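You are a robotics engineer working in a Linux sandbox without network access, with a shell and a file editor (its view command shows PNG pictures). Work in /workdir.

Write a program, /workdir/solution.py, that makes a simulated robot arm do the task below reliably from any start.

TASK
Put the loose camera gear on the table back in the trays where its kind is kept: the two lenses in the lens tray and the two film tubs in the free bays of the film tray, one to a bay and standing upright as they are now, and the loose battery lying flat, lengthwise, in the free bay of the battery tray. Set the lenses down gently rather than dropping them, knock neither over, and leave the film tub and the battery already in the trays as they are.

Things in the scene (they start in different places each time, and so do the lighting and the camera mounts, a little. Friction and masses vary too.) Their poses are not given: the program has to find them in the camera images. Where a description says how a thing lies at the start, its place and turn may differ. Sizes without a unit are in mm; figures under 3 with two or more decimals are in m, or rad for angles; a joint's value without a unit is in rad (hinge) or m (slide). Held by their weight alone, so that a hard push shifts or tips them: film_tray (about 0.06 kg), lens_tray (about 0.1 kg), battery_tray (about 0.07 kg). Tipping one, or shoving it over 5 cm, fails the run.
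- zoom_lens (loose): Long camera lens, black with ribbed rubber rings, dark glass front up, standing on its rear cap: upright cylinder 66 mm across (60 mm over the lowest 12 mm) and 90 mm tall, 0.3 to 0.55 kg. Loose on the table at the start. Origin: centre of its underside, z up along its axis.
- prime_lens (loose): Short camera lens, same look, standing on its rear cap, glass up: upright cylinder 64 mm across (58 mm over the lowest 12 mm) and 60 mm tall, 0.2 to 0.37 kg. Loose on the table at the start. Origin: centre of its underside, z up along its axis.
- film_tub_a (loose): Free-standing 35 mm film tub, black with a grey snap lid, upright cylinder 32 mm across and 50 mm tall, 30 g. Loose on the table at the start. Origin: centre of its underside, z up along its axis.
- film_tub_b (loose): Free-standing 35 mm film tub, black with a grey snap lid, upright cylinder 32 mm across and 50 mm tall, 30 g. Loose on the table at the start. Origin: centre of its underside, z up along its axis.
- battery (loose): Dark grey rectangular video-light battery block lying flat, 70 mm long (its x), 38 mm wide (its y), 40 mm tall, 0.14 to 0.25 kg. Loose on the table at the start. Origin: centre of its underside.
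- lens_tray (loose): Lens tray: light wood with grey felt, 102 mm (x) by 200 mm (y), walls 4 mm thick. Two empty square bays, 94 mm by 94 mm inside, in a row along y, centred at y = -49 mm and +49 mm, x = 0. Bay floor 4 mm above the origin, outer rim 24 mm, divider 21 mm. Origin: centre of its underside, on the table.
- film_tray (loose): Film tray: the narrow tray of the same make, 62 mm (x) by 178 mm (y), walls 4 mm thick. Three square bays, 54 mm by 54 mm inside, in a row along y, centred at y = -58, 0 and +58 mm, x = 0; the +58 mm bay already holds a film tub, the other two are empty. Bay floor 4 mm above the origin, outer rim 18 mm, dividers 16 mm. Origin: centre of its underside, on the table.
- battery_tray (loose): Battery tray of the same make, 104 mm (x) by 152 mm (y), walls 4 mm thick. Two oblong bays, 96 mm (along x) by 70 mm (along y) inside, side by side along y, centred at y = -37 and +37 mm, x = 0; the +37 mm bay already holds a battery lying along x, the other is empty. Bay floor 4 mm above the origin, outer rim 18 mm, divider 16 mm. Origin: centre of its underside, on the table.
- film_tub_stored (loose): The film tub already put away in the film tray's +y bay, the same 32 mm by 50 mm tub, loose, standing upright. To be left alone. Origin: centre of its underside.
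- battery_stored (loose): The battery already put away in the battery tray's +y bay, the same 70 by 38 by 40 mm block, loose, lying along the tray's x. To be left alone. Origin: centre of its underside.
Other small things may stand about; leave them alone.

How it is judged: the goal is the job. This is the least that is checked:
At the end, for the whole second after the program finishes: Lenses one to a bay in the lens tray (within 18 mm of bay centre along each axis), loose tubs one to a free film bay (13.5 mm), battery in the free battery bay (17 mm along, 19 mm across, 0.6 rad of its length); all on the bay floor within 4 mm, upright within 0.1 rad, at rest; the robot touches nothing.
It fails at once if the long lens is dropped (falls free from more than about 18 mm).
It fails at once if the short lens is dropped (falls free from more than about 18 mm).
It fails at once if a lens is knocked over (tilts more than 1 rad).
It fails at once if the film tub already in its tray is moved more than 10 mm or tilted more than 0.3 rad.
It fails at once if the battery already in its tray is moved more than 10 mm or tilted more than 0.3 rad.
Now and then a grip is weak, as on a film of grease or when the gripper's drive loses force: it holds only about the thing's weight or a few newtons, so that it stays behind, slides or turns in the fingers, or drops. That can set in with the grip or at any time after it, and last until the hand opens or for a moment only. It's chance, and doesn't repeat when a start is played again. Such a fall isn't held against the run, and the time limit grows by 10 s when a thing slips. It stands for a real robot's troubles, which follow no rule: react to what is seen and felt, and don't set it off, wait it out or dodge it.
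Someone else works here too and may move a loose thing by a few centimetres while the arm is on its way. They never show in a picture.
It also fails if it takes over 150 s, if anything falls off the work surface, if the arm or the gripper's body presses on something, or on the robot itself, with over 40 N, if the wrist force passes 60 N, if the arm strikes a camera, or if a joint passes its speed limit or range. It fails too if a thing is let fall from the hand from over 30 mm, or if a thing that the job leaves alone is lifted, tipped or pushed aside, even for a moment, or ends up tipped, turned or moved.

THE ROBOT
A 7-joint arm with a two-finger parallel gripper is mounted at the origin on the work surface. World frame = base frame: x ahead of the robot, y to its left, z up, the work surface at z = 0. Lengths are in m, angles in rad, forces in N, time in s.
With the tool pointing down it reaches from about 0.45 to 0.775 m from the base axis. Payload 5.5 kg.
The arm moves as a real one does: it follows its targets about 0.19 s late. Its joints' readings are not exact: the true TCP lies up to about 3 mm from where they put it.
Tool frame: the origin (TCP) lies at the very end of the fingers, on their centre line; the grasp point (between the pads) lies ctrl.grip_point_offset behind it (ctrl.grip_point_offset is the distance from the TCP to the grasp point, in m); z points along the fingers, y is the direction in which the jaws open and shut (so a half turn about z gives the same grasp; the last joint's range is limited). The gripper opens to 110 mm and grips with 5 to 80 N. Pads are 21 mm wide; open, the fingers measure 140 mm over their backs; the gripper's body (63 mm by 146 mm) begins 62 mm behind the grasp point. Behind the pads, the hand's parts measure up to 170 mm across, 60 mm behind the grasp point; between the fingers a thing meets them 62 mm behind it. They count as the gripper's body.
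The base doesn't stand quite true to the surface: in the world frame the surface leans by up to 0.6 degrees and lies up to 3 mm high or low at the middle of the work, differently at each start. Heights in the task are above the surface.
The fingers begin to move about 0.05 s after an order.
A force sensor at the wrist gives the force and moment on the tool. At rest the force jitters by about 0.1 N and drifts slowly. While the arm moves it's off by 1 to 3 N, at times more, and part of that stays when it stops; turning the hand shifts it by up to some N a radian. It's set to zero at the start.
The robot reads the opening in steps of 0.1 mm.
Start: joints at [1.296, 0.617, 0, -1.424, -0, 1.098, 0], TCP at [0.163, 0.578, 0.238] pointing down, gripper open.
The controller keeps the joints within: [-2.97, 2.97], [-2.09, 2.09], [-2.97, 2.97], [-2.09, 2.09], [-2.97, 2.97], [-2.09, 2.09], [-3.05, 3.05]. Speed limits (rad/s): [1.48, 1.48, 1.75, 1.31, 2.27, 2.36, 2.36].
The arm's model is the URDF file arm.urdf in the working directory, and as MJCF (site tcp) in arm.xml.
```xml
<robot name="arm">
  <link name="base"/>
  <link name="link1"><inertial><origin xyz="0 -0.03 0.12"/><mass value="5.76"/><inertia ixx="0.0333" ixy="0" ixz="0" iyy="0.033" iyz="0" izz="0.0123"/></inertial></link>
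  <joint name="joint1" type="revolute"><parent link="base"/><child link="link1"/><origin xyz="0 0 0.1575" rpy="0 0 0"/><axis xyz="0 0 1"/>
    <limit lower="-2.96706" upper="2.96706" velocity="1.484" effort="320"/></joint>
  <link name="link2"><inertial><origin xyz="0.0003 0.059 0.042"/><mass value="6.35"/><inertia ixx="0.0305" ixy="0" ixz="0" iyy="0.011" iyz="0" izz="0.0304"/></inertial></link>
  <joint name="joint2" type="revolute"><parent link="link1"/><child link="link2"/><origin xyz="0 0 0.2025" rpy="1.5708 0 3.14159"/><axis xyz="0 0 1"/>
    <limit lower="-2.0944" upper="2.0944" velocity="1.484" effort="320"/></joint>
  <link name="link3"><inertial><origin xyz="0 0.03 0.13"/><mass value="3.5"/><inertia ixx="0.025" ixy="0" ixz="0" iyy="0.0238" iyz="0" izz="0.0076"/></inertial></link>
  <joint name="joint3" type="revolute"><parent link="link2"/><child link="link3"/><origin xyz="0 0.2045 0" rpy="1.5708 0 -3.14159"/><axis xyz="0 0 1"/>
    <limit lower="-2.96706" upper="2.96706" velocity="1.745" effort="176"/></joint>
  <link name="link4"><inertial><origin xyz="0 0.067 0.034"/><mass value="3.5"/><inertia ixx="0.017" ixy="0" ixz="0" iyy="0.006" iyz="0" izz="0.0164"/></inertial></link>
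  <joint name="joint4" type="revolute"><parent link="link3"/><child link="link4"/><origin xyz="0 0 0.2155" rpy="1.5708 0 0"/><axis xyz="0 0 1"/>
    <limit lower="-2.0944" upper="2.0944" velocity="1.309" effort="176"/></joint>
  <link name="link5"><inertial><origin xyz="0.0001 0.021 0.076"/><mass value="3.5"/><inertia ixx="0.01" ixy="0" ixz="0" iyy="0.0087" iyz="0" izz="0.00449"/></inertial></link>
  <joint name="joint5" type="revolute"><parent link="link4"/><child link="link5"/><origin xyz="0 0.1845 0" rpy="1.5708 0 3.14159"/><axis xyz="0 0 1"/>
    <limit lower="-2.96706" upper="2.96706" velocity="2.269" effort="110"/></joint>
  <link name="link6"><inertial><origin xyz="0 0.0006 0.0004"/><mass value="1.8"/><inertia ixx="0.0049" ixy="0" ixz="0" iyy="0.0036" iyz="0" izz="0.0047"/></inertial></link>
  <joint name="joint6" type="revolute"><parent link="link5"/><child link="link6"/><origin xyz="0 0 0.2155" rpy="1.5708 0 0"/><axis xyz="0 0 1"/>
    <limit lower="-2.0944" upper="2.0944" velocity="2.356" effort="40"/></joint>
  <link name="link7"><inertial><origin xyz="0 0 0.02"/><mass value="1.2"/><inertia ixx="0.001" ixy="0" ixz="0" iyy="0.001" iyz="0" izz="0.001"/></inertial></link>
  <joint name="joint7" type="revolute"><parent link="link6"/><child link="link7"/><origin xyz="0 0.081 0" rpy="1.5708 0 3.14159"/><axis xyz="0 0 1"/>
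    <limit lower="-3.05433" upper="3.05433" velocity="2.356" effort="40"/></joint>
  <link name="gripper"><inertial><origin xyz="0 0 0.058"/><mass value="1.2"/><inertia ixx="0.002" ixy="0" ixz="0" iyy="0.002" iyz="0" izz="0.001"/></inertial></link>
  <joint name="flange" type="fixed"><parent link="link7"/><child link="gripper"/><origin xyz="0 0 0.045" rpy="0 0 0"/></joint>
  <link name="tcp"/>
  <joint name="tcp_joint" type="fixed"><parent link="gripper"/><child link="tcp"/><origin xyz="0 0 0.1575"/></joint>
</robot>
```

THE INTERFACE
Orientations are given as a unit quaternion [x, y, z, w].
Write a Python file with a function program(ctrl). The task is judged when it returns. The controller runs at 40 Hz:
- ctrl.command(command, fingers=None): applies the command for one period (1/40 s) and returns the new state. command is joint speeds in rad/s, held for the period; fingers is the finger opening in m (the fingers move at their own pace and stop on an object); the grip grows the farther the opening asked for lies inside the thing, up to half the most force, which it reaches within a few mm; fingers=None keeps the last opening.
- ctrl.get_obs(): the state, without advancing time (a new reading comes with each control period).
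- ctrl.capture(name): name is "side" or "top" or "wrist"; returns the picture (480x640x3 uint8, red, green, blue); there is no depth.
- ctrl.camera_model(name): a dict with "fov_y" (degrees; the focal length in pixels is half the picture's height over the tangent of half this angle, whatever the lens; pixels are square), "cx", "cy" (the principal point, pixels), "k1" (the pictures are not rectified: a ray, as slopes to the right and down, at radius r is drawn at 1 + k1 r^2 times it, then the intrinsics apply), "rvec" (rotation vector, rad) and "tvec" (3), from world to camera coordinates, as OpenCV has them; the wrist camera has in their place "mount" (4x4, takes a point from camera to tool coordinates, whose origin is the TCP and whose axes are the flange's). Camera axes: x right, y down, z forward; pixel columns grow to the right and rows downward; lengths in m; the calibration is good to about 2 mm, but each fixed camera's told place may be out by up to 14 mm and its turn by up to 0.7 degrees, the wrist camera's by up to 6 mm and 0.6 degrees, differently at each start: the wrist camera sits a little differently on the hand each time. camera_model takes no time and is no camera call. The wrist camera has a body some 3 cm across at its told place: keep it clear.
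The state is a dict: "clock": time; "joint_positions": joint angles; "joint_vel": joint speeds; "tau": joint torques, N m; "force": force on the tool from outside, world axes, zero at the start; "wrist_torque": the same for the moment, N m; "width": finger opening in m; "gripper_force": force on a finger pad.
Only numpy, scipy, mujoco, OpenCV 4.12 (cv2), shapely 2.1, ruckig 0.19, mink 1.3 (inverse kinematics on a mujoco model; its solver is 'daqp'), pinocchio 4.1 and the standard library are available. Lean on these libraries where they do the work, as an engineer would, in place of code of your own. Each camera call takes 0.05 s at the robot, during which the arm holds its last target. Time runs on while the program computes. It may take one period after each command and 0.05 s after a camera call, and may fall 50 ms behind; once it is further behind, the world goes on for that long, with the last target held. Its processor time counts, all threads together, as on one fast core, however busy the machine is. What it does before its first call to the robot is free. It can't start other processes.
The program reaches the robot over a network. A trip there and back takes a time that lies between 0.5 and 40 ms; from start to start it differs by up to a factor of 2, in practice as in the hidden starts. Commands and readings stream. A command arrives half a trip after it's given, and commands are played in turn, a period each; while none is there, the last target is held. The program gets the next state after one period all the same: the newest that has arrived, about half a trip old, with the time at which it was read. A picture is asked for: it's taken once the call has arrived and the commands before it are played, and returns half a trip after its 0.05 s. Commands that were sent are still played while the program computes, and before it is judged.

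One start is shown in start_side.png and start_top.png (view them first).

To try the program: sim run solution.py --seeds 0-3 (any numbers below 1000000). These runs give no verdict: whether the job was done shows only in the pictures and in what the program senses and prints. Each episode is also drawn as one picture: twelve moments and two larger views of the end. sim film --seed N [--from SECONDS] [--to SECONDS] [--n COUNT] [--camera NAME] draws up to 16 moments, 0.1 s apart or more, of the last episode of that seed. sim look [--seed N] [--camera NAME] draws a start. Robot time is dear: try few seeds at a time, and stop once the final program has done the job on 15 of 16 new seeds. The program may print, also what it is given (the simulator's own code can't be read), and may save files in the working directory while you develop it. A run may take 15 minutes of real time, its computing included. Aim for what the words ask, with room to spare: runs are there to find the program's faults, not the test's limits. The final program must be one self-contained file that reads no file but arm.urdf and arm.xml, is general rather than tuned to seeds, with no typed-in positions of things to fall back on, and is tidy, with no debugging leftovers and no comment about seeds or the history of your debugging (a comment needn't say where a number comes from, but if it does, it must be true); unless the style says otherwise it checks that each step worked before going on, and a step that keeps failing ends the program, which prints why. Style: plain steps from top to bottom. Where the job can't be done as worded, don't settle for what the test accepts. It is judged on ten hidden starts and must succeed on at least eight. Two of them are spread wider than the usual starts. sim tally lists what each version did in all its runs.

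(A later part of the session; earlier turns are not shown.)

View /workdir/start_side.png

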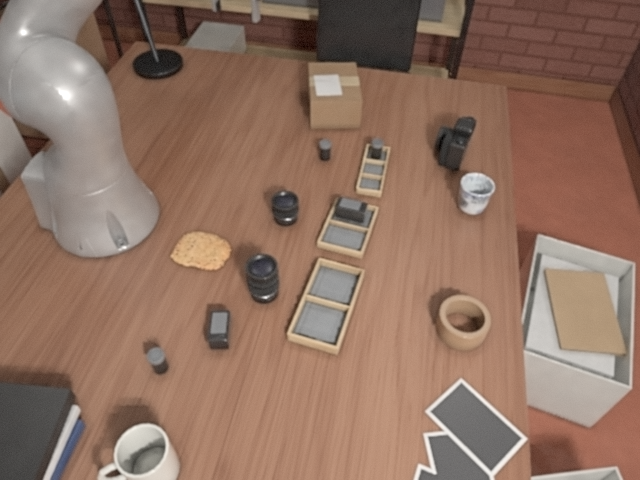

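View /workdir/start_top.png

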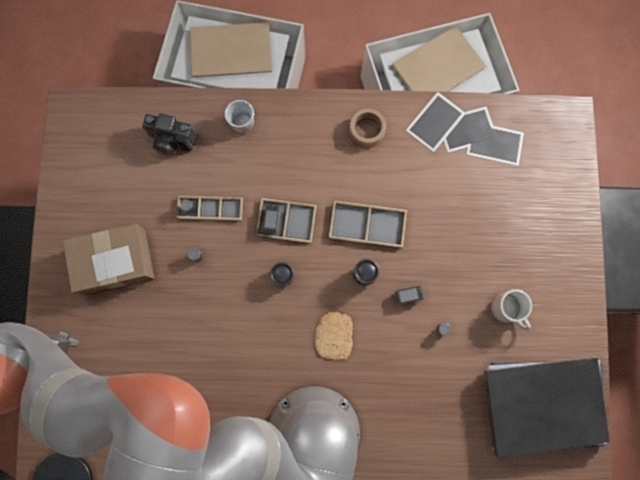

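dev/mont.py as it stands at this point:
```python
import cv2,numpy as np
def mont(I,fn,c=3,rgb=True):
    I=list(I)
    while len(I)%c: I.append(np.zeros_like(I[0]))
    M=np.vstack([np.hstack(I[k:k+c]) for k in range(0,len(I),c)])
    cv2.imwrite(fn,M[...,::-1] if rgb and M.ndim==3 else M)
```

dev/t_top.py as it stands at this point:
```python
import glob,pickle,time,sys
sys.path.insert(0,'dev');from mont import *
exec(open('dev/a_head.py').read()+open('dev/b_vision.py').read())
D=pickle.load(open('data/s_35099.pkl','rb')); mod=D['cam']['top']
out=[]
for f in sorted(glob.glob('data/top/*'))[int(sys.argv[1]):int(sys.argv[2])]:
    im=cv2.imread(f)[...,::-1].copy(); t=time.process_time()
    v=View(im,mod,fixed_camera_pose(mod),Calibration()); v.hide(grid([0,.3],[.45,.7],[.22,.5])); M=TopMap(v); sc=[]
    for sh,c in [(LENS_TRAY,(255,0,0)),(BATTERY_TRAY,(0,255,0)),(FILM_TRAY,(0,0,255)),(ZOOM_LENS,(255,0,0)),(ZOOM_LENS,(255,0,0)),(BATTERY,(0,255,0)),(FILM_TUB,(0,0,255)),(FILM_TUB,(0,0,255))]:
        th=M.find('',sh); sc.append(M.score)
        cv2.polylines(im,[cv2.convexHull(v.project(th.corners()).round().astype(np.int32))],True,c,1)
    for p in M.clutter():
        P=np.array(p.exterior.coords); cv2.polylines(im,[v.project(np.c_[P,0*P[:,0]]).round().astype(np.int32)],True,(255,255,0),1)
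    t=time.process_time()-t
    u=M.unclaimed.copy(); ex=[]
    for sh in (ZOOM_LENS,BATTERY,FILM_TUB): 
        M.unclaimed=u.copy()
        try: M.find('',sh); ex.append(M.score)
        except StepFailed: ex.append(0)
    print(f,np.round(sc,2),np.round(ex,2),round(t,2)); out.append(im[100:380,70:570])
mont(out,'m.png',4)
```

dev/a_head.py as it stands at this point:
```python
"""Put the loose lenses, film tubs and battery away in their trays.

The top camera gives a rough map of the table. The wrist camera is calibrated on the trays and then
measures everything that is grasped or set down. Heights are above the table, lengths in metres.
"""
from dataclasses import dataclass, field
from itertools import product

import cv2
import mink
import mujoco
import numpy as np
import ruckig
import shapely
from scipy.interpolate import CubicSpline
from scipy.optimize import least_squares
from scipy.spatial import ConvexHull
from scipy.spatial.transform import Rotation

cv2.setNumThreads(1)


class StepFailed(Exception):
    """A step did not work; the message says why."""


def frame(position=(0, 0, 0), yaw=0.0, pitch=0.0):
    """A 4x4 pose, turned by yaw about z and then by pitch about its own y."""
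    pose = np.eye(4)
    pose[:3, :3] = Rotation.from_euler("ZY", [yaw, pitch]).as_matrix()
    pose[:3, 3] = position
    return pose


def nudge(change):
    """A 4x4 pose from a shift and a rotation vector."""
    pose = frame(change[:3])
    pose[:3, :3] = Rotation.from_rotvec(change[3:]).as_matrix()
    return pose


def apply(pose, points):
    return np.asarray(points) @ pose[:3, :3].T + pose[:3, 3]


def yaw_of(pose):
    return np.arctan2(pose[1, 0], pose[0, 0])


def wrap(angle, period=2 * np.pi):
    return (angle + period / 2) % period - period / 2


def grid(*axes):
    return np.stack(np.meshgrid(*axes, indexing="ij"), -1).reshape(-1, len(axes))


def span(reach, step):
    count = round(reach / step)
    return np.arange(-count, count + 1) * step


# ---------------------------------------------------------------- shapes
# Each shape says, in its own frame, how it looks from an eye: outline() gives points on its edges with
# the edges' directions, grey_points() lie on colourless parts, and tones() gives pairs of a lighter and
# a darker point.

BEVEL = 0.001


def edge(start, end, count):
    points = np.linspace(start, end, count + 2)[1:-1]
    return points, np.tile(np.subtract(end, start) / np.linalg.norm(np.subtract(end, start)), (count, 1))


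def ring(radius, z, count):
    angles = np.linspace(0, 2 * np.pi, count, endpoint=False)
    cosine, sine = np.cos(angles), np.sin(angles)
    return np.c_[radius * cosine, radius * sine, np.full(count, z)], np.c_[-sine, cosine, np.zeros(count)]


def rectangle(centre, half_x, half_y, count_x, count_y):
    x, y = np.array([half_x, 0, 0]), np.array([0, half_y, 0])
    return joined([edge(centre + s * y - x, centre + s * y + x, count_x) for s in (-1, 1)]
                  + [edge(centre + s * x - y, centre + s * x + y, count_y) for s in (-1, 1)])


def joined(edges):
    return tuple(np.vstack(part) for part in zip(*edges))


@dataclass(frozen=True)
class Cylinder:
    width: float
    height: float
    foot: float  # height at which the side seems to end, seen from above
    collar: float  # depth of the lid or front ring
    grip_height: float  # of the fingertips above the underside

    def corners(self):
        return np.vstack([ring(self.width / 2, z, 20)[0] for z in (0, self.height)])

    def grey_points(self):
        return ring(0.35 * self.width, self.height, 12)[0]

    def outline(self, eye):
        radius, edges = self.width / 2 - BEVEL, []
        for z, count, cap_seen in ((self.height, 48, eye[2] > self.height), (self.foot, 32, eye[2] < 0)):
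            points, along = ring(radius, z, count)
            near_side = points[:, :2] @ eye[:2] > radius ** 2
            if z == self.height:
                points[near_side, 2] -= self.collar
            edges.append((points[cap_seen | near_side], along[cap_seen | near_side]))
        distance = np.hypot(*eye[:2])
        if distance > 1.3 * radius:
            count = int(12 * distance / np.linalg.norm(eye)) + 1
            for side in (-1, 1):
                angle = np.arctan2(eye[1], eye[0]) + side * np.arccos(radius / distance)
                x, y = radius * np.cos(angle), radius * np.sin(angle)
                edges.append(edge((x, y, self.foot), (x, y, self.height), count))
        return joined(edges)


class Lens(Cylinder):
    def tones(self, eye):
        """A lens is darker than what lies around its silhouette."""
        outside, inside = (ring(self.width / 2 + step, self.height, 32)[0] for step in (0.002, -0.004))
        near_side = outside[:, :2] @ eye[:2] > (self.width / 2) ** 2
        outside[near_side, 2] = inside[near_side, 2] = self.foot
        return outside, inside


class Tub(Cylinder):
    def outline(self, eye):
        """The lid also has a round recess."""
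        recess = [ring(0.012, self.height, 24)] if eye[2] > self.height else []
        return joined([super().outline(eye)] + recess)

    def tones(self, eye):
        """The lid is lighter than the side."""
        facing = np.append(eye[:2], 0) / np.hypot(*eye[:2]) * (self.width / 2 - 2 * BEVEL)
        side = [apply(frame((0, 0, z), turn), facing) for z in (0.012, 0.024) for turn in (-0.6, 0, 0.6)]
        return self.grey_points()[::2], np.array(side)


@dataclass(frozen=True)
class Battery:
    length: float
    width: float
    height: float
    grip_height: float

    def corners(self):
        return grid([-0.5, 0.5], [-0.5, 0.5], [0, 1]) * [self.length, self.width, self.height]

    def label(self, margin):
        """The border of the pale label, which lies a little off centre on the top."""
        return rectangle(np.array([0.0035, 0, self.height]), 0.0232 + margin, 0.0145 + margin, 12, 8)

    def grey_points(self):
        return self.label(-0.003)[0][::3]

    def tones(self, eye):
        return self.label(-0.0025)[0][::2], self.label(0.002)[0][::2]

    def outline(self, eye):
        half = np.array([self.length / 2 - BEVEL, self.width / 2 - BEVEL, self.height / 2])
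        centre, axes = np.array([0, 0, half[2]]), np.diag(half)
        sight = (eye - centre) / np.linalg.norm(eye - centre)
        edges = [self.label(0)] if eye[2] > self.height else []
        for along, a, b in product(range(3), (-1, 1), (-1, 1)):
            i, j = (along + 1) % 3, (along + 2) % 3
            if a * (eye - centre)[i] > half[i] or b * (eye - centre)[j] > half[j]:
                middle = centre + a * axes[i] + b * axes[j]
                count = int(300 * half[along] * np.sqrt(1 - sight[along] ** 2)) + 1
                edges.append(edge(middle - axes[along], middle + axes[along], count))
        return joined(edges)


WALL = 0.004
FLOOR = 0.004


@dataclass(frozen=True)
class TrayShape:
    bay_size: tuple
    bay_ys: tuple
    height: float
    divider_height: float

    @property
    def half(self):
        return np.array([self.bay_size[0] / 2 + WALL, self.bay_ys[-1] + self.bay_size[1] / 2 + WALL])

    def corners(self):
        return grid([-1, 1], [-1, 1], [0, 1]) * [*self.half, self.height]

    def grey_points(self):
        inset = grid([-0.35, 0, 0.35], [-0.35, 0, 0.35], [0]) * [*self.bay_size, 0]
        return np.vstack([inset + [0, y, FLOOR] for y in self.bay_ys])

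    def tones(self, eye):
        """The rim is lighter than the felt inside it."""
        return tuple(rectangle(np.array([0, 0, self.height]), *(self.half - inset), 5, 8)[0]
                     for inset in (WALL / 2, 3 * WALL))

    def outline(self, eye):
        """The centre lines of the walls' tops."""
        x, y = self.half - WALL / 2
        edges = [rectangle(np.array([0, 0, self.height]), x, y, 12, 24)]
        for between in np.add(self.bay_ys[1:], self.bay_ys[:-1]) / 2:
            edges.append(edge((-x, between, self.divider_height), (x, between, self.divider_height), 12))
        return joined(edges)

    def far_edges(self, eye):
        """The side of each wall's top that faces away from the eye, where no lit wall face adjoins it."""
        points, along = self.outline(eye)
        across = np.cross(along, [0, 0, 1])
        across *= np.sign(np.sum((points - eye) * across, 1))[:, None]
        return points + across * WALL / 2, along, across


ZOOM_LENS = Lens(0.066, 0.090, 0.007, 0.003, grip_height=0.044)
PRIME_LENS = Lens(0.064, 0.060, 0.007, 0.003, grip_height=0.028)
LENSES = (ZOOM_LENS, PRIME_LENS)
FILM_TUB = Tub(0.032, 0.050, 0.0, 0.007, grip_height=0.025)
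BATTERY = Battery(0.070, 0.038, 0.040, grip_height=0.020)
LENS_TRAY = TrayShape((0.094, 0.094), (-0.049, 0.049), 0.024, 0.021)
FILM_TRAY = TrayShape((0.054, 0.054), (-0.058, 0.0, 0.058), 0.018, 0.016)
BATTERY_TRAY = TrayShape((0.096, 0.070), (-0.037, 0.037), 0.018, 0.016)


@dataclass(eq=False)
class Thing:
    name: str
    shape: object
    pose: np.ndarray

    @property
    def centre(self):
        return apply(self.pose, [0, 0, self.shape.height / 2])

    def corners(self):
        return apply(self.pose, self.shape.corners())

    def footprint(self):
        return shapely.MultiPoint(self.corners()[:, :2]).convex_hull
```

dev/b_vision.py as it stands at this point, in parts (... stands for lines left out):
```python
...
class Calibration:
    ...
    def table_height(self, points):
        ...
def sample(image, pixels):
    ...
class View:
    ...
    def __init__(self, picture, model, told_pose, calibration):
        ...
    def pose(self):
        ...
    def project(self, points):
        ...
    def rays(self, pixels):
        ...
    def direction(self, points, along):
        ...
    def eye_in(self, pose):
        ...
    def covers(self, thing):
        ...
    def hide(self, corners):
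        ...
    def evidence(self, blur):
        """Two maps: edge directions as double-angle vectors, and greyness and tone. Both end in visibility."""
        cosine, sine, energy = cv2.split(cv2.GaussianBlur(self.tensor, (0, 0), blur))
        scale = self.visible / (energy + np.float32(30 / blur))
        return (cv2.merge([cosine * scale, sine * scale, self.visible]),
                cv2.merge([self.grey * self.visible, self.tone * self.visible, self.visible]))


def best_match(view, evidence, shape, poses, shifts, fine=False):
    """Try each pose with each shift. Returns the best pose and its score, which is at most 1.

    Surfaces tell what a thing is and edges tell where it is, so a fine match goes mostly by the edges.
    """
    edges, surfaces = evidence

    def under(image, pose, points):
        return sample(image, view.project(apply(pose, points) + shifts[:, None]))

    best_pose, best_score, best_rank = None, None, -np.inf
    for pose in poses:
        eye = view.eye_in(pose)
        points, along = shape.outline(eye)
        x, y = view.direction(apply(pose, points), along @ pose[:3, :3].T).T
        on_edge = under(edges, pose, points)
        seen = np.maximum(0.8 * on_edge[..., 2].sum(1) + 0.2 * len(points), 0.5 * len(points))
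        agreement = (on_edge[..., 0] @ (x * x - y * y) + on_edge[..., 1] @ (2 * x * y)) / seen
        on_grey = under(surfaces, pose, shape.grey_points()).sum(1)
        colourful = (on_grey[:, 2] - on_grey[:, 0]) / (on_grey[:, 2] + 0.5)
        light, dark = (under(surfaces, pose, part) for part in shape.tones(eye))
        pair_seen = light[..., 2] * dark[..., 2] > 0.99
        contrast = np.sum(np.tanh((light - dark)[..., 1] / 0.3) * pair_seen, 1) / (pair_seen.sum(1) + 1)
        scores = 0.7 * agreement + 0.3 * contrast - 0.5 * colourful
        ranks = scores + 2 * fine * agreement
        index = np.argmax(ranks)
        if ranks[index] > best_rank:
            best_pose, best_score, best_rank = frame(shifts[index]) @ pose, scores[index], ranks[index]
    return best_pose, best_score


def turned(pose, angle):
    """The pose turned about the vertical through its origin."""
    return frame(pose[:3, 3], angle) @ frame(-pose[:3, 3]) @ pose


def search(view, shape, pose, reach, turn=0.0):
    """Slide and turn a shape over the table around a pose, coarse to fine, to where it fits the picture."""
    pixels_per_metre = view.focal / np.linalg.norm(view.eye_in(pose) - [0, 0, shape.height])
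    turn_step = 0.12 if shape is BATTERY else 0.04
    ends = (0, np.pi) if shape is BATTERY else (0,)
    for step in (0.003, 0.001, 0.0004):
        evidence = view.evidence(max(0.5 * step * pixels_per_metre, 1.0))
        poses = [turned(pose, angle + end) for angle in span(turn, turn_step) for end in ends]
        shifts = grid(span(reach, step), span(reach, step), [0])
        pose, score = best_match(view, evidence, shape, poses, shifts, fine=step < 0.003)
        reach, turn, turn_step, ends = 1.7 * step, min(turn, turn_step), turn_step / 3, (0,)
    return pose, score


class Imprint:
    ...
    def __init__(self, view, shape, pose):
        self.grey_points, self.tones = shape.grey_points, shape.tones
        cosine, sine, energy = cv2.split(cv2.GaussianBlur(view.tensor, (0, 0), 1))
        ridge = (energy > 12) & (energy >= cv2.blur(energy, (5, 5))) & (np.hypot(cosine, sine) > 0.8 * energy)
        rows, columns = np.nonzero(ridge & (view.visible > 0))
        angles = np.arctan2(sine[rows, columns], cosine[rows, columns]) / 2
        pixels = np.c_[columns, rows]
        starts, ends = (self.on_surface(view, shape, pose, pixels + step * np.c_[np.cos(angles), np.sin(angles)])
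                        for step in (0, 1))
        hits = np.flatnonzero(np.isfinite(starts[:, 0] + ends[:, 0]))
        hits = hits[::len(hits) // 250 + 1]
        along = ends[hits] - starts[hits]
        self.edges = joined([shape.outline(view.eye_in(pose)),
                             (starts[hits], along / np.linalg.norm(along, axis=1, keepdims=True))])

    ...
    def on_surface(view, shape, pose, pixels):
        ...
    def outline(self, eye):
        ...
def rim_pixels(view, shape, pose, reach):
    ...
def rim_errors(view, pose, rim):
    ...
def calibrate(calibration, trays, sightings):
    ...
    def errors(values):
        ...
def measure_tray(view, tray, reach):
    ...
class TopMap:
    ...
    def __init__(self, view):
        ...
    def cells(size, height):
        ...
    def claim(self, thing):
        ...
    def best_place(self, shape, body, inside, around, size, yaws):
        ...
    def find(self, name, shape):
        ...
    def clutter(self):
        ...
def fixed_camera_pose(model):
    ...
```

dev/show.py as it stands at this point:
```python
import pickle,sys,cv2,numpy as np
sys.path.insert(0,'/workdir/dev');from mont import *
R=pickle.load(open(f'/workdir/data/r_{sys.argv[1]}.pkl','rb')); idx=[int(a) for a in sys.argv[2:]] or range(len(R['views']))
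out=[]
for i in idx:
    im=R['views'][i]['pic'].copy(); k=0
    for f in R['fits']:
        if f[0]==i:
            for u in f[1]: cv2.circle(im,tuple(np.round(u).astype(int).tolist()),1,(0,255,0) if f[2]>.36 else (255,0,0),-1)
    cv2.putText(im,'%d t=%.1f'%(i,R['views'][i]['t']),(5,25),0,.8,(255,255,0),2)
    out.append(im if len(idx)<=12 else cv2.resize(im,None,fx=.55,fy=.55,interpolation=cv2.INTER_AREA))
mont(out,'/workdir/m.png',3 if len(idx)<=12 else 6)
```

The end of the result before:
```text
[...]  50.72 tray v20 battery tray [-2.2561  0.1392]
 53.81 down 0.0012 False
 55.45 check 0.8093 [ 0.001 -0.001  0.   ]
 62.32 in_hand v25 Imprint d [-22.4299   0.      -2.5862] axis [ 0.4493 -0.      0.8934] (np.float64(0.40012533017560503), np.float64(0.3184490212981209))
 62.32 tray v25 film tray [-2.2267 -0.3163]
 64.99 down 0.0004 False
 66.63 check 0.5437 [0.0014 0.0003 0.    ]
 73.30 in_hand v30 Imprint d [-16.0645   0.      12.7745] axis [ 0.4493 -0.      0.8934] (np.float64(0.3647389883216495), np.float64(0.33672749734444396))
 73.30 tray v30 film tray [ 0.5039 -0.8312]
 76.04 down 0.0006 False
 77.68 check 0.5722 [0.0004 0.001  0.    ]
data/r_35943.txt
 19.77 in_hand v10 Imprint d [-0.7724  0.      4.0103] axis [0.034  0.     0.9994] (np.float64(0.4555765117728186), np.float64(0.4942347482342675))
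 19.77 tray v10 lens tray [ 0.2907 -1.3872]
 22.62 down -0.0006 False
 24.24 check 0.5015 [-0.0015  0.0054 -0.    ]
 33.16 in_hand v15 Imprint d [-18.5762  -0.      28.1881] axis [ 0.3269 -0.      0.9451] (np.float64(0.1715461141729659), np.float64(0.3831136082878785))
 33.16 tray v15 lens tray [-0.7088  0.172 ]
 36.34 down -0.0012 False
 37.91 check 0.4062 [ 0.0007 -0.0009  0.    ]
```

```bash
cd /workdir; sed -n '/ 24.24/,/ 50\./p' data/r_35943.txt | head -60; python dev/show.py 35943 9 10 11 14 15 16 17 18 19 20 21 22; grep -E "^ *1[2-6]\..*search" data/r_66576.txt | tail
```

View /workdir/m.png

View /workdir/pics/film_9_3.png

```text
 24.24   search v11 Lens 0.0600 reach 0.0150 score 0.50 at [0.7197 0.1668 0.004 ] moved [-0.6  5.6]
 24.24 check 0.5015 [-0.0015  0.0054 -0.    ]
 24.24 PRINT 24 s: the first lens is in the lens tray
 24.24 plan_pick second lens [ 0.4191 -0.3451  0.044  -1.8499  0.    ] 0.0880 0.0760
 24.24 plan_pick second lens [ 0.4191 -0.3451  0.044  -1.8499  0.    ] 0.0880 0.0760
 26.51   search v12 Lens 0.0900 reach 0.0120 score 0.48 at [ 0.4191 -0.3445  0.    ] moved [0.  0.6]
 26.51   search v12 Lens 0.0600 reach 0.0120 score 0.46 at [ 0.4197 -0.3347  0.    ] moved [ 0.6 10.4]
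 26.51 plan_pick second lens [ 0.4191 -0.3445  0.044  -1.8491  0.    ] 0.0880 0.0760
 27.62   search v13 Lens 0.0900 reach 0.0120 score 0.47 at [ 0.4191 -0.3449  0.    ] moved [ 0.  -0.4]
 27.62   search v13 Lens 0.0600 reach 0.0120 score 0.36 at [ 0.4141 -0.3379  0.    ] moved [-5.   6.6]
 28.93 feel False left 0.0
 29.32 fingers 0.0540 0.0656 40.0001
 29.42 plan_place [ 0.7052  0.0644  0.048   5.3434 -0.    ] 0.0876 0.0240
 29.42 plan_carry [-0.15   0.106]
 33.16 in_hand v15 Imprint d [-18.5762  -0.      28.1881] axis [ 0.3269 -0.      0.9451] (np.float64(0.1715461141729659), np.float64(0.3831136082878785))
 33.16   search v15 TrayShape 0.0240 reach 0.0300 score 0.72 at [0.7141 0.1148 0.    ] moved [1.4 2. ]
 33.16 tray v15 lens tray [-0.7088  0.172 ]
 34.84 feel False left 0.0
 36.34 feel True left 3.8
 36.34 down -0.0012 False
 36.59 fingers 0.0876 0.0869 0.0000
 37.91   search v16 Lens 0.0900 reach 0.0150 score 0.41 at [0.705  0.0635 0.004 ] moved [ 0.6 -1. ]
 37.91 check 0.4062 [ 0.0007 -0.0009  0.    ]
 37.91 PRINT 38 s: the second lens is in the lens tray
 37.91 plan_pick second film tub [0.5202 0.004  0.025  0.0236 0.    ] 0.0540 0.0338
 37.91 plan_pick second film tub [0.5202 0.004  0.025  0.0236 0.    ] 0.0540 0.0338
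 39.75   search v17 Tub 0.0500 reach 0.0120 score 0.56 at [0.4634 0.0042 0.    ] moved [0.6 0.8]
 39.75   search v17 Tub 0.0500 reach 0.0120 score 0.41 at [0.5212 0.0046 0.    ] moved [1.  0.6]
 39.75 plan_pick second film tub [0.5212 0.0046 0.025  0.0248 0.    ] 0.0540 0.0340
 41.07   search v18 Tub 0.0500 reach 0.0120 score 0.29 at [0.5222 0.0056 0.    ] moved [1. 1.]
 41.07   search v18 Tub 0.0500 reach 0.0600 score 0.29 at [0.5222 0.0056 0.    ] moved [1. 1.]
 41.07 plan_pick second film tub [0.5212 0.0046 0.025  0.0248 0.    ] 0.0540 0.0340
 42.82   search v19 Tub 0.0500 reach 0.0120 score 0.55 at [0.4634 0.0038 0.    ] moved [ 0.  -0.4]
 42.82   search v19 Tub 0.0500 reach 0.0120 score 0.42 at [0.5212 0.005  0.    ] moved [0.  0.4]
 42.82 plan_pick second film tub [0.5212 0.005  0.025  0.0255 0.    ] 0.0540 0.0344
 44.16   search v20 Tub 0.0500 reach 0.0120 score 0.29 at [0.522  0.0056 0.    ] moved [0.8 0.6]
 44.16   search v20 Tub 0.0500 reach 0.0600 score 0.29 at [0.522  0.0056 0.    ] moved [0.8 0.6]
 44.16 plan_pick second film tub [0.5212 0.005  0.025  0.0255 0.    ] 0.0540 0.0344
 45.91   search v21 Tub 0.0500 reach 0.0120 score 0.55 at [0.4634 0.0042 0.    ] moved [0.  0.4]
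 45.91   search v21 Tub 0.0500 reach 0.0120 score 0.43 at [0.5212 0.005  0.    ] moved [0. 0.]
 45.91 plan_pick second film tub [0.5212 0.005  0.025  0.0255 0.    ] 0.0540 0.0342
 47.25   search v22 Tub 0.0500 reach 0.0120 score 0.30 at [0.522  0.0056 0.    ] moved [0.8 0.6]
 47.25   search v22 Tub 0.0500 reach 0.0600 score 0.30 at [0.522  0.0056 0.    ] moved [0.8 0.6]
 47.25 plan_pick second film tub [0.5212 0.005  0.025  0.0255 0.    ] 0.0540 0.0342
 48.98   search v23 Tub 0.0500 reach 0.0120 score 0.55 at [0.4634 0.0042 0.    ] moved [0. 0.]
 48.98   search v23 Tub 0.0500 reach 0.0120 score 0.43 at [0.5212 0.005  0.    ] moved [0. 0.]
 48.98 plan_pick second film tub [0.5212 0.005  0.025  0.0255 0.    ] 0.0540 0.0342
 50.27   search v24 Tub 0.0500 reach 0.0120 score 0.30 at [0.522  0.0056 0.    ] moved [0.8 0.6]
 12.06   search v1 Battery 0.0400 reach 0.0120 score 0.73 at [0.4012 0.2151 0.    ] moved [6.6 3. ]
 12.06   search v1 Tub 0.0500 reach 0.0120 score 0.51 at [0.4718 0.3355 0.    ] moved [5. 0.]
 12.06   search v2 Lens 0.0900 reach 0.0120 score 0.66 at [0.5534 0.0075 0.    ] moved [4.6 3. ]
 12.06   search v2 Lens 0.0600 reach 0.0120 score 0.47 at [0.5402 0.0165 0.    ] moved [-8.6 12. ]
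 12.06   search v3 Lens 0.0900 reach 0.0120 score 0.09 at [ 0.4363 -0.2047  0.    ] moved [ 7.  -0.2]
 12.06   search v3 Lens 0.0600 reach 0.0120 score 0.60 at [ 0.4359 -0.2041  0.    ] moved [6.6 0.4]
 14.05   search v7 Lens 0.0900 reach 0.0120 score 0.65 at [ 0.5694 -0.0025  0.    ] moved [ 16. -10.]
 14.05   search v7 Lens 0.0600 reach 0.0120 score 0.53 at [ 0.5578 -0.0031  0.    ] moved [  4.4 -10.6]
 15.97   search v8 Lens 0.0900 reach 0.0120 score 0.71 at [ 0.5704 -0.0021  0.    ] moved [1.  0.4]
 15.97   search v8 Lens 0.0600 reach 0.0120 score 0.41 at [ 0.5528 -0.0055  0.    ] moved [-16.6  -3. ]
```

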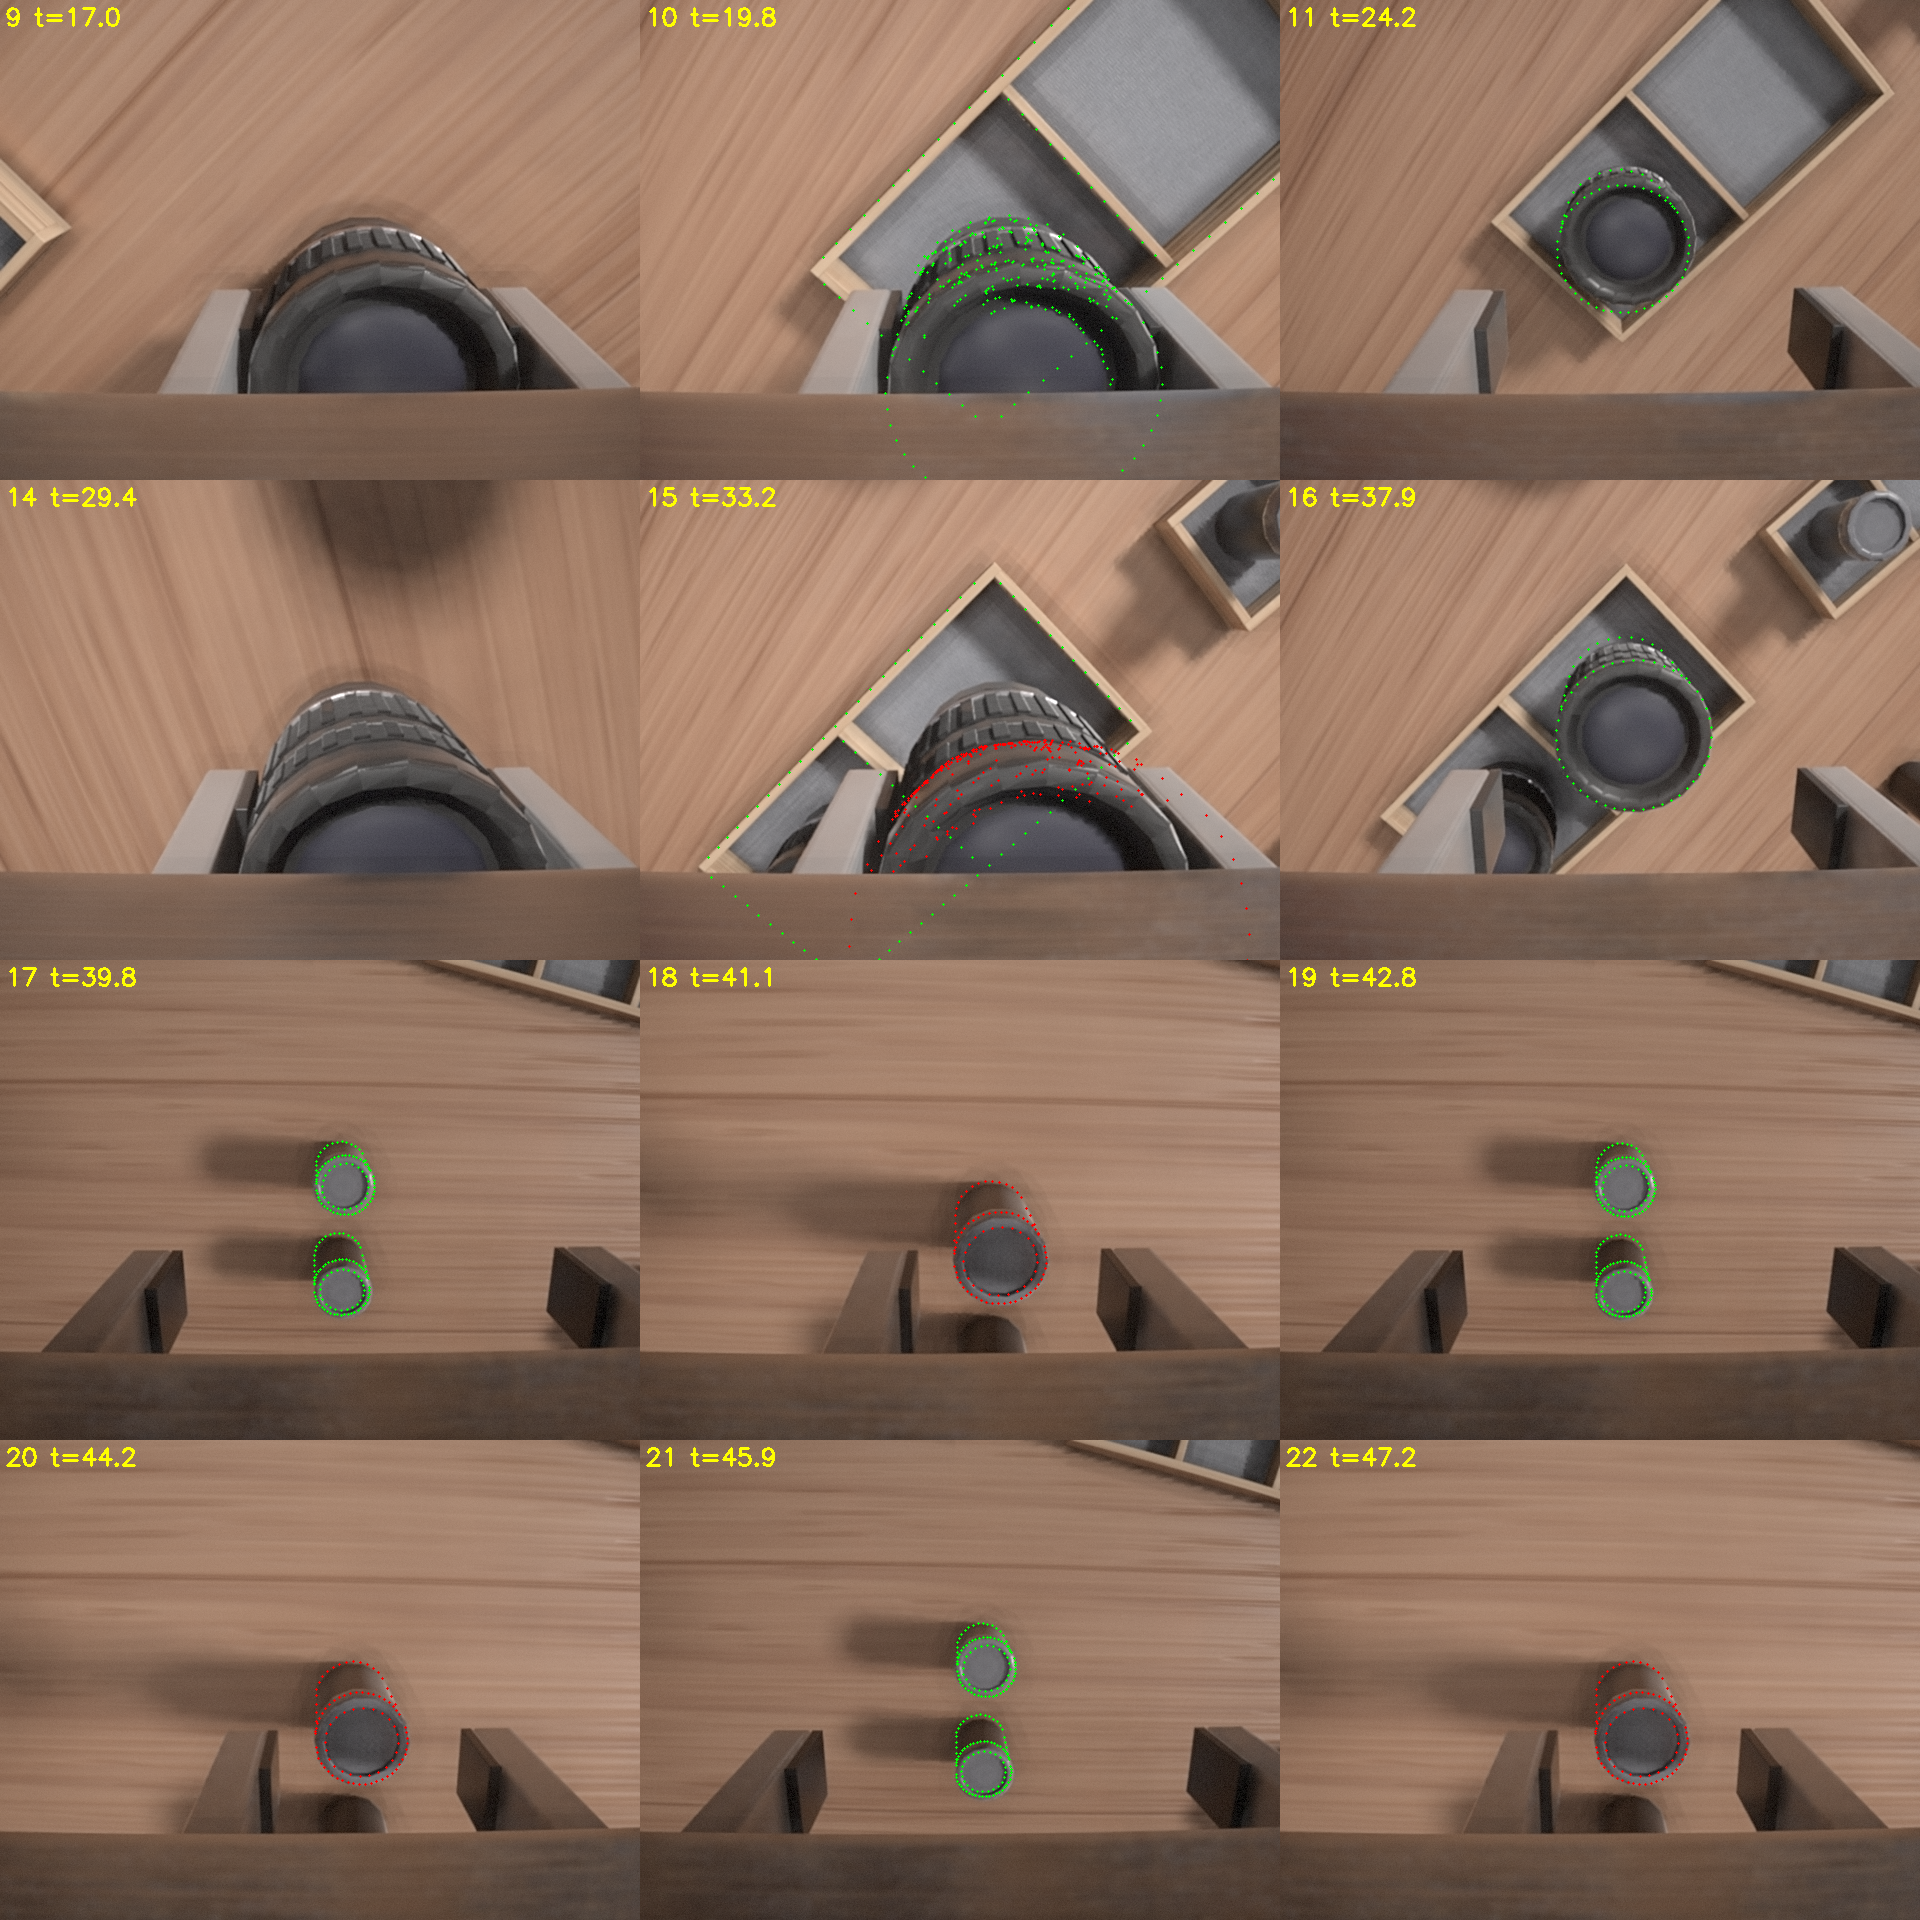

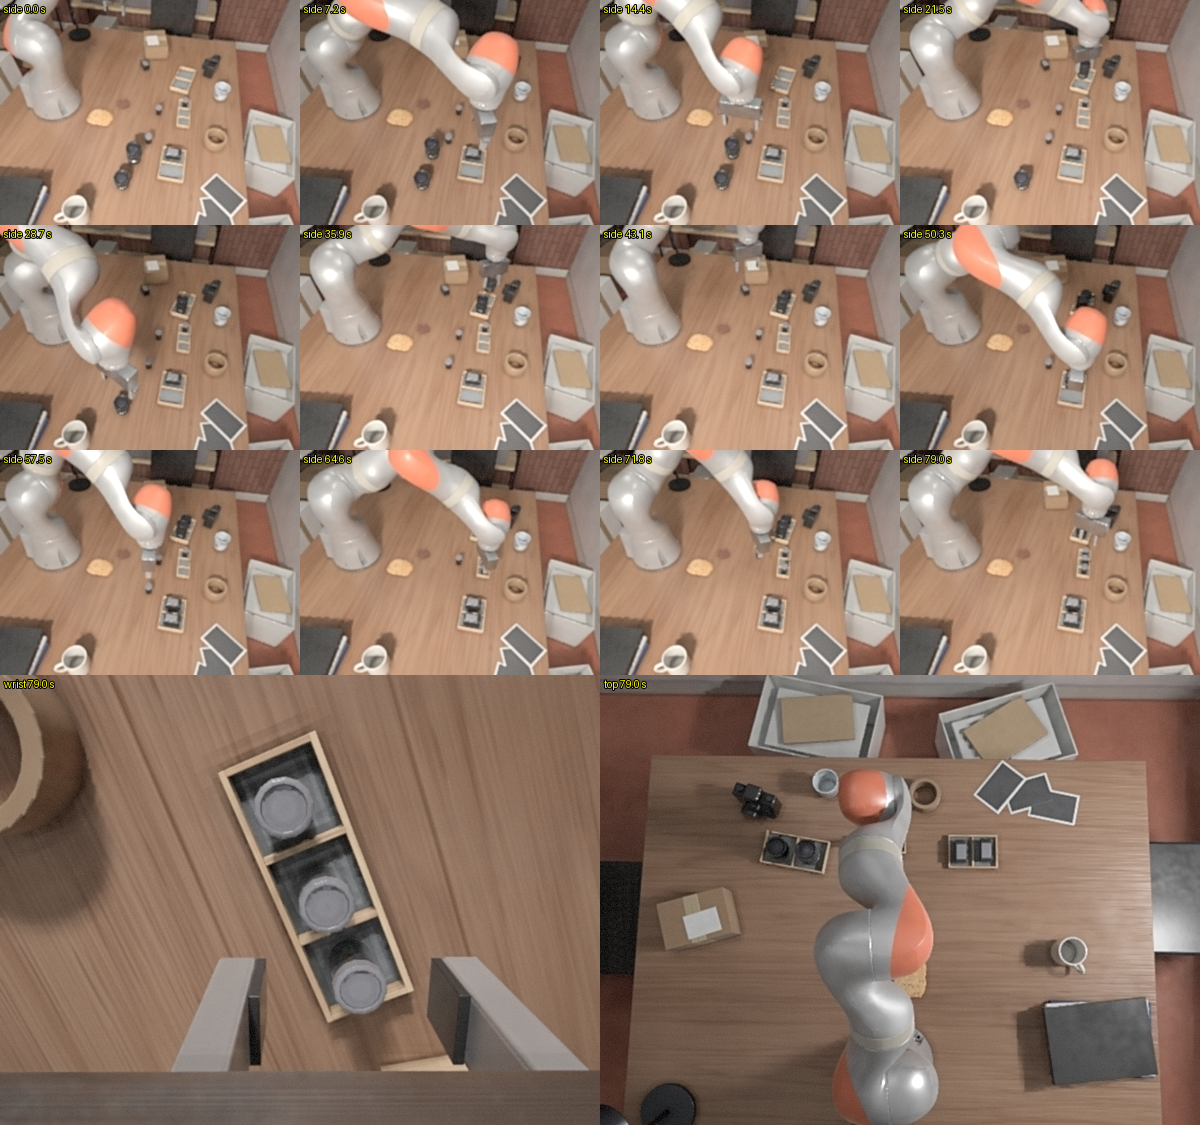

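```bash
cd /workdir; python - <<'E'
s=open('dev/a_head.py').read()
a=s.index('        """The lid is lighter than the side."""'); b=s.index('@dataclass(frozen=True)\nclass Battery')
s=s[:a]+'''        """The lid is greyer or lighter than what lies around it."""
        lid, around = (ring(self.width / 2 + step, self.height, 24)[0] for step in (-0.003, 0.003))
        around[around[:, :2] @ eye[:2] > (self.width / 2) ** 2, 2] -= self.collar
        return lid, around


'''+s[b:]
s=s.replace('''class Lens(Cylinder):
''','''RINGS=[]
class Lens(Cylinder):
    def outline(self, eye):
        """The front also shows the edge of the glass."""
        glass = [ring(self.width * r, self.height - d, 24) for r,d in RINGS] if eye[2] > self.height else []
        return joined([super().outline(eye)] + glass)

''').replace('''gives pairs of a lighter and
# a darker point.''','''gives pairs of points of
# which the first is the lighter or only one is grey.''')
open('dev/a_head.py','w').write(s)
s=open('dev/b_vision.py').read()
a=s.index('def best_match'); b=s.index('def turned')
s=s[:a]+'''def best_match(view, evidence, shape, poses, shifts, surface_weight):
    """Try each pose with each shift. Returns the best pose and its score, which is at most 1.

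    Surfaces tell what a thing is and edges tell where it is; surface_weight is the surfaces' say in the choice.
    """
    edges, surfaces = evidence

    def under(image, pose, points):
        return sample(image, view.project(apply(pose, points) + shifts[:, None]))

    def edge_scores(pose):
        points, along = shape.outline(view.eye_in(pose))
        x, y = view.direction(apply(pose, points), along @ pose[:3, :3].T).T
        on_edge = under(edges, pose, points)
        seen = np.maximum(0.8 * on_edge[..., 2].sum(1) + 0.2 * len(points), 0.5 * len(points))
        return (on_edge[..., 0] @ (x * x - y * y) + on_edge[..., 1] @ (2 * x * y)) / seen

    def surface_scores(pose):
        grey, _, seen = under(surfaces, pose, shape.grey_points()).sum(1).T
        light, dark = (under(surfaces, pose, part) for part in shape.tones(view.eye_in(pose)))
        pair_seen = light[..., 2] * dark[..., 2] > 0.99
        contrast = np.maximum(np.tanh((light - dark)[..., 1] / 0.3), np.abs(light - dark)[..., 0])
        return 0.4 * np.sum(contrast * pair_seen, 1) / (pair_seen.sum(1) + 1) - 0.7 * (seen - grey) / (seen + 0.5)

    by_edges = np.array([edge_scores(pose) for pose in poses])
    by_surfaces = np.array([surface_scores(pose) for pose in poses]) if surface_weight else 0 * by_edges
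    best = np.unravel_index(np.argmax(by_edges + surface_weight * by_surfaces), by_edges.shape)
    return frame(shifts[best[1]]) @ poses[best[0]], (by_edges[best] + by_surfaces[best]) / 1.4


'''+s[b:]
s=s.replace('shifts, fine=step < 0.003)','shifts, 1 if step == 0.003 else 0.25)')
s=s.replace('''        self.grey_points, self.tones = shape.grey_points, shape.tones
''','')
open('dev/b_vision.py','w').write(s)
E
cat > dev/off.py <<'E'
import pickle,sys,glob,re,time
sys.path.insert(0,'/workdir/dev');from mont import *
exec(''.join(open(f'/workdir/dev/{f}.py').read() for f in ('a_head','b_vision','c_arm','d_task')))
np.set_printoptions(precision=3,suppress=True,linewidth=200)
def load(n):
    R=pickle.load(open(f'/workdir/data/r_{n}.pkl','rb')); return R
def mkview(R,i):
    d=R['views'][i]; v=View(d['pic'],d['model'],d['told'],Calibration(*d['cal']))
    T=d['told']@np.linalg.inv(d['model']['mount'])@HAND_TO_TOOL; T[2,3]-=v.calibration.table_height(T[:3,3]); v.hand=T
    for f in hand_parts(d['width']-.004)[:2]: v.hide(apply(T,f*[1.2,1,1]-[0,0,.002]))
    v.hide(apply(T,grid([-.03,.025],[-.09,.09],[.072]))); return v
def cases(R):
    """(shape, look views, grasp view, hover view, check view, pick pose, placed pose)"""
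    out=[]
    for e in R['ev']:
        m=re.search(r'in_hand v(\d+)',e)
        if m:
            k=int(m.group(1)); chk=[f for f in R['fits'] if f[0]==k+1]
            if not chk: continue
            w=R['views'][k]['width']; sh=min((ZOOM_LENS,PRIME_LENS,FILM_TUB,BATTERY),key=lambda s:abs(s.width-.0004-w))
            h=R['views'][k-1]['hand']
            f=min([f for f in R['fits'] if f[0]==k-2],key=lambda f:np.linalg.norm(f[5][:2,3]-h[:2]))
            out.append((sh,k,f[5],chk[0][5]))
    return out
E
cat > dev/t3.py <<'E'
exec(open('/workdir/dev/off.py').read())
C=[(R,*c) for R in map(load,(66576,76067,35943,74546)) for c in cases(R)]
# radial edge profile of lens fronts
for sh in LENSES:
    prof=0
    for R,s,k,p,q in C:
        if s is not sh: continue
        for i in (k-3,k-2):
            v=mkview(R,i); ev=v.evidence(1)[0]; M=[]
            for d in np.arange(0,.013,.002):
                row=[]
                for r in np.arange(.018,.034,.001):
                    P,A=ring(r,sh.height-d,60); x,y=v.direction(apply(p,P),A@p[:3,:3].T).T; e=sample(ev,v.project(apply(p,P)))
                    row.append((e[:,0]*(x*x-y*y)+e[:,1]*2*x*y).sum()/e[:,2].sum())
                M.append(row)
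            prof=prof+np.array(M)/8
    print(np.arange(18,34)); print((prof*100).round().astype(int))
for R,s,k,p,q in C:
    a,b=mkview(R,k-1),mkview(R,k); im=Imprint(a,s,p); ih=np.linalg.inv(a.hand)@p; ev=b.evidence(1.2); pv=frame((0,0,.0125))
    def sc(dz,pit): return best_match(b,ev,im,[b.hand@frame((0,0,dz))@pv@frame(pitch=pit)@np.linalg.inv(pv)@ih],grid(span(.001,.0005),span(.001,.0005),[0]),0)[1]
    print(s.height,len(im.edges[0]),'self %.2f'%best_match(a,a.evidence(1.2),im,[p],np.zeros((1,3)),0)[1],np.array([sc(*x) for x in ((0,0),(.004,0),(.008,0),(.015,0),(0,.06),(0,.15))]))
E
OMP_NUM_THREADS=1 python dev/t3.py
```

```text
[18 19 20 21 22 23 24 25 26 27 28 29 30 31 32 33]
[[ 9 13 17 23 30 31 22 14 27 43 42 27 26 39 66 58 26]
 [10 10 19 26 24 36 26 10 26 41 38 31 27 32 56 62 43]
 [ 9 12 17 29 25 30 31 17 25 33 37 31 28 34 47 54 49]
 [ 8 13 20 24 28 27 25 28 28 26 30 32 28 35 45 47 43]
 [ 8 15 22 22 25 28 25 30 33 26 25 28 31 36 42 43 40]
 [ 9 17 21 22 23 24 29 31 30 30 25 24 30 39 41 39 38]
 [11 18 20 21 21 23 29 32 29 27 28 25 29 38 39 37 34]]
[18 19 20 21 22 23 24 25 26 27 28 29 30 31 32 33]
[[13 21 26 29 30 24 19 30 44 43 31 27 35 57 51 28 13]
 [11 21 28 25 33 30 17 29 42 39 32 28 31 49 55 38 19]
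 [11 18 29 23 30 34 24 27 36 35 32 31 33 43 48 41 28]
 [11 19 23 26 28 31 33 31 29 30 31 31 37 44 44 36 30]
 [13 19 19 24 28 28 34 36 29 26 28 31 38 45 42 33 28]
 [16 17 18 22 25 31 34 35 32 27 25 29 38 42 40 34 28]
 [16 16 18 19 23 31 34 32 31 29 27 29 36 39 39 33 29]]
0.09 318 self 0.43 [0.384 0.304 0.222 0.137 0.26  0.205]
0.06 312 self 0.31 [0.396 0.387 0.29  0.175 0.315 0.281]
0.05 339 self 0.22 [0.375 0.309 0.147 0.088 0.297 0.236]
0.04 330 self 0.40 [0.362 0.302 0.191 0.163 0.328 0.226]
0.05 318 self 0.27 [0.3   0.206 0.164 0.103 0.286 0.21 ]
0.09 318 self 0.31 [0.31  0.309 0.207 0.166 0.251 0.223]
0.06 309 self 0.31 [0.296 0.309 0.233 0.181 0.265 0.243]
0.04 320 self 0.45 [0.344 0.329 0.217 0.173 0.299 0.214]
0.05 318 self 0.34 [0.301 0.278 0.133 0.096 0.256 0.187]
0.05 335 self 0.39 [0.288 0.216 0.132 0.161 0.255 0.186]
0.06 312 self 0.40 [0.392 0.359 0.239 0.149 0.311 0.248]
0.09 311 self 0.41 [0.317 0.268 0.191 0.156 0.224 0.166]
0.09 314 self 0.32 [0.389 0.37  0.257 0.17  0.291 0.225]
0.06 315 self 0.31 [0.293 0.266 0.21  0.16  0.289 0.244]
0.04 326 self 0.30 [0.399 0.414 0.368 0.175 0.35  0.242]
0.05 346 self 0.31 [0.246 0.235 0.144 0.119 0.176 0.116]
0.05 333 self 0.31 [0.349 0.262 0.142 0.083 0.251 0.197]
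```

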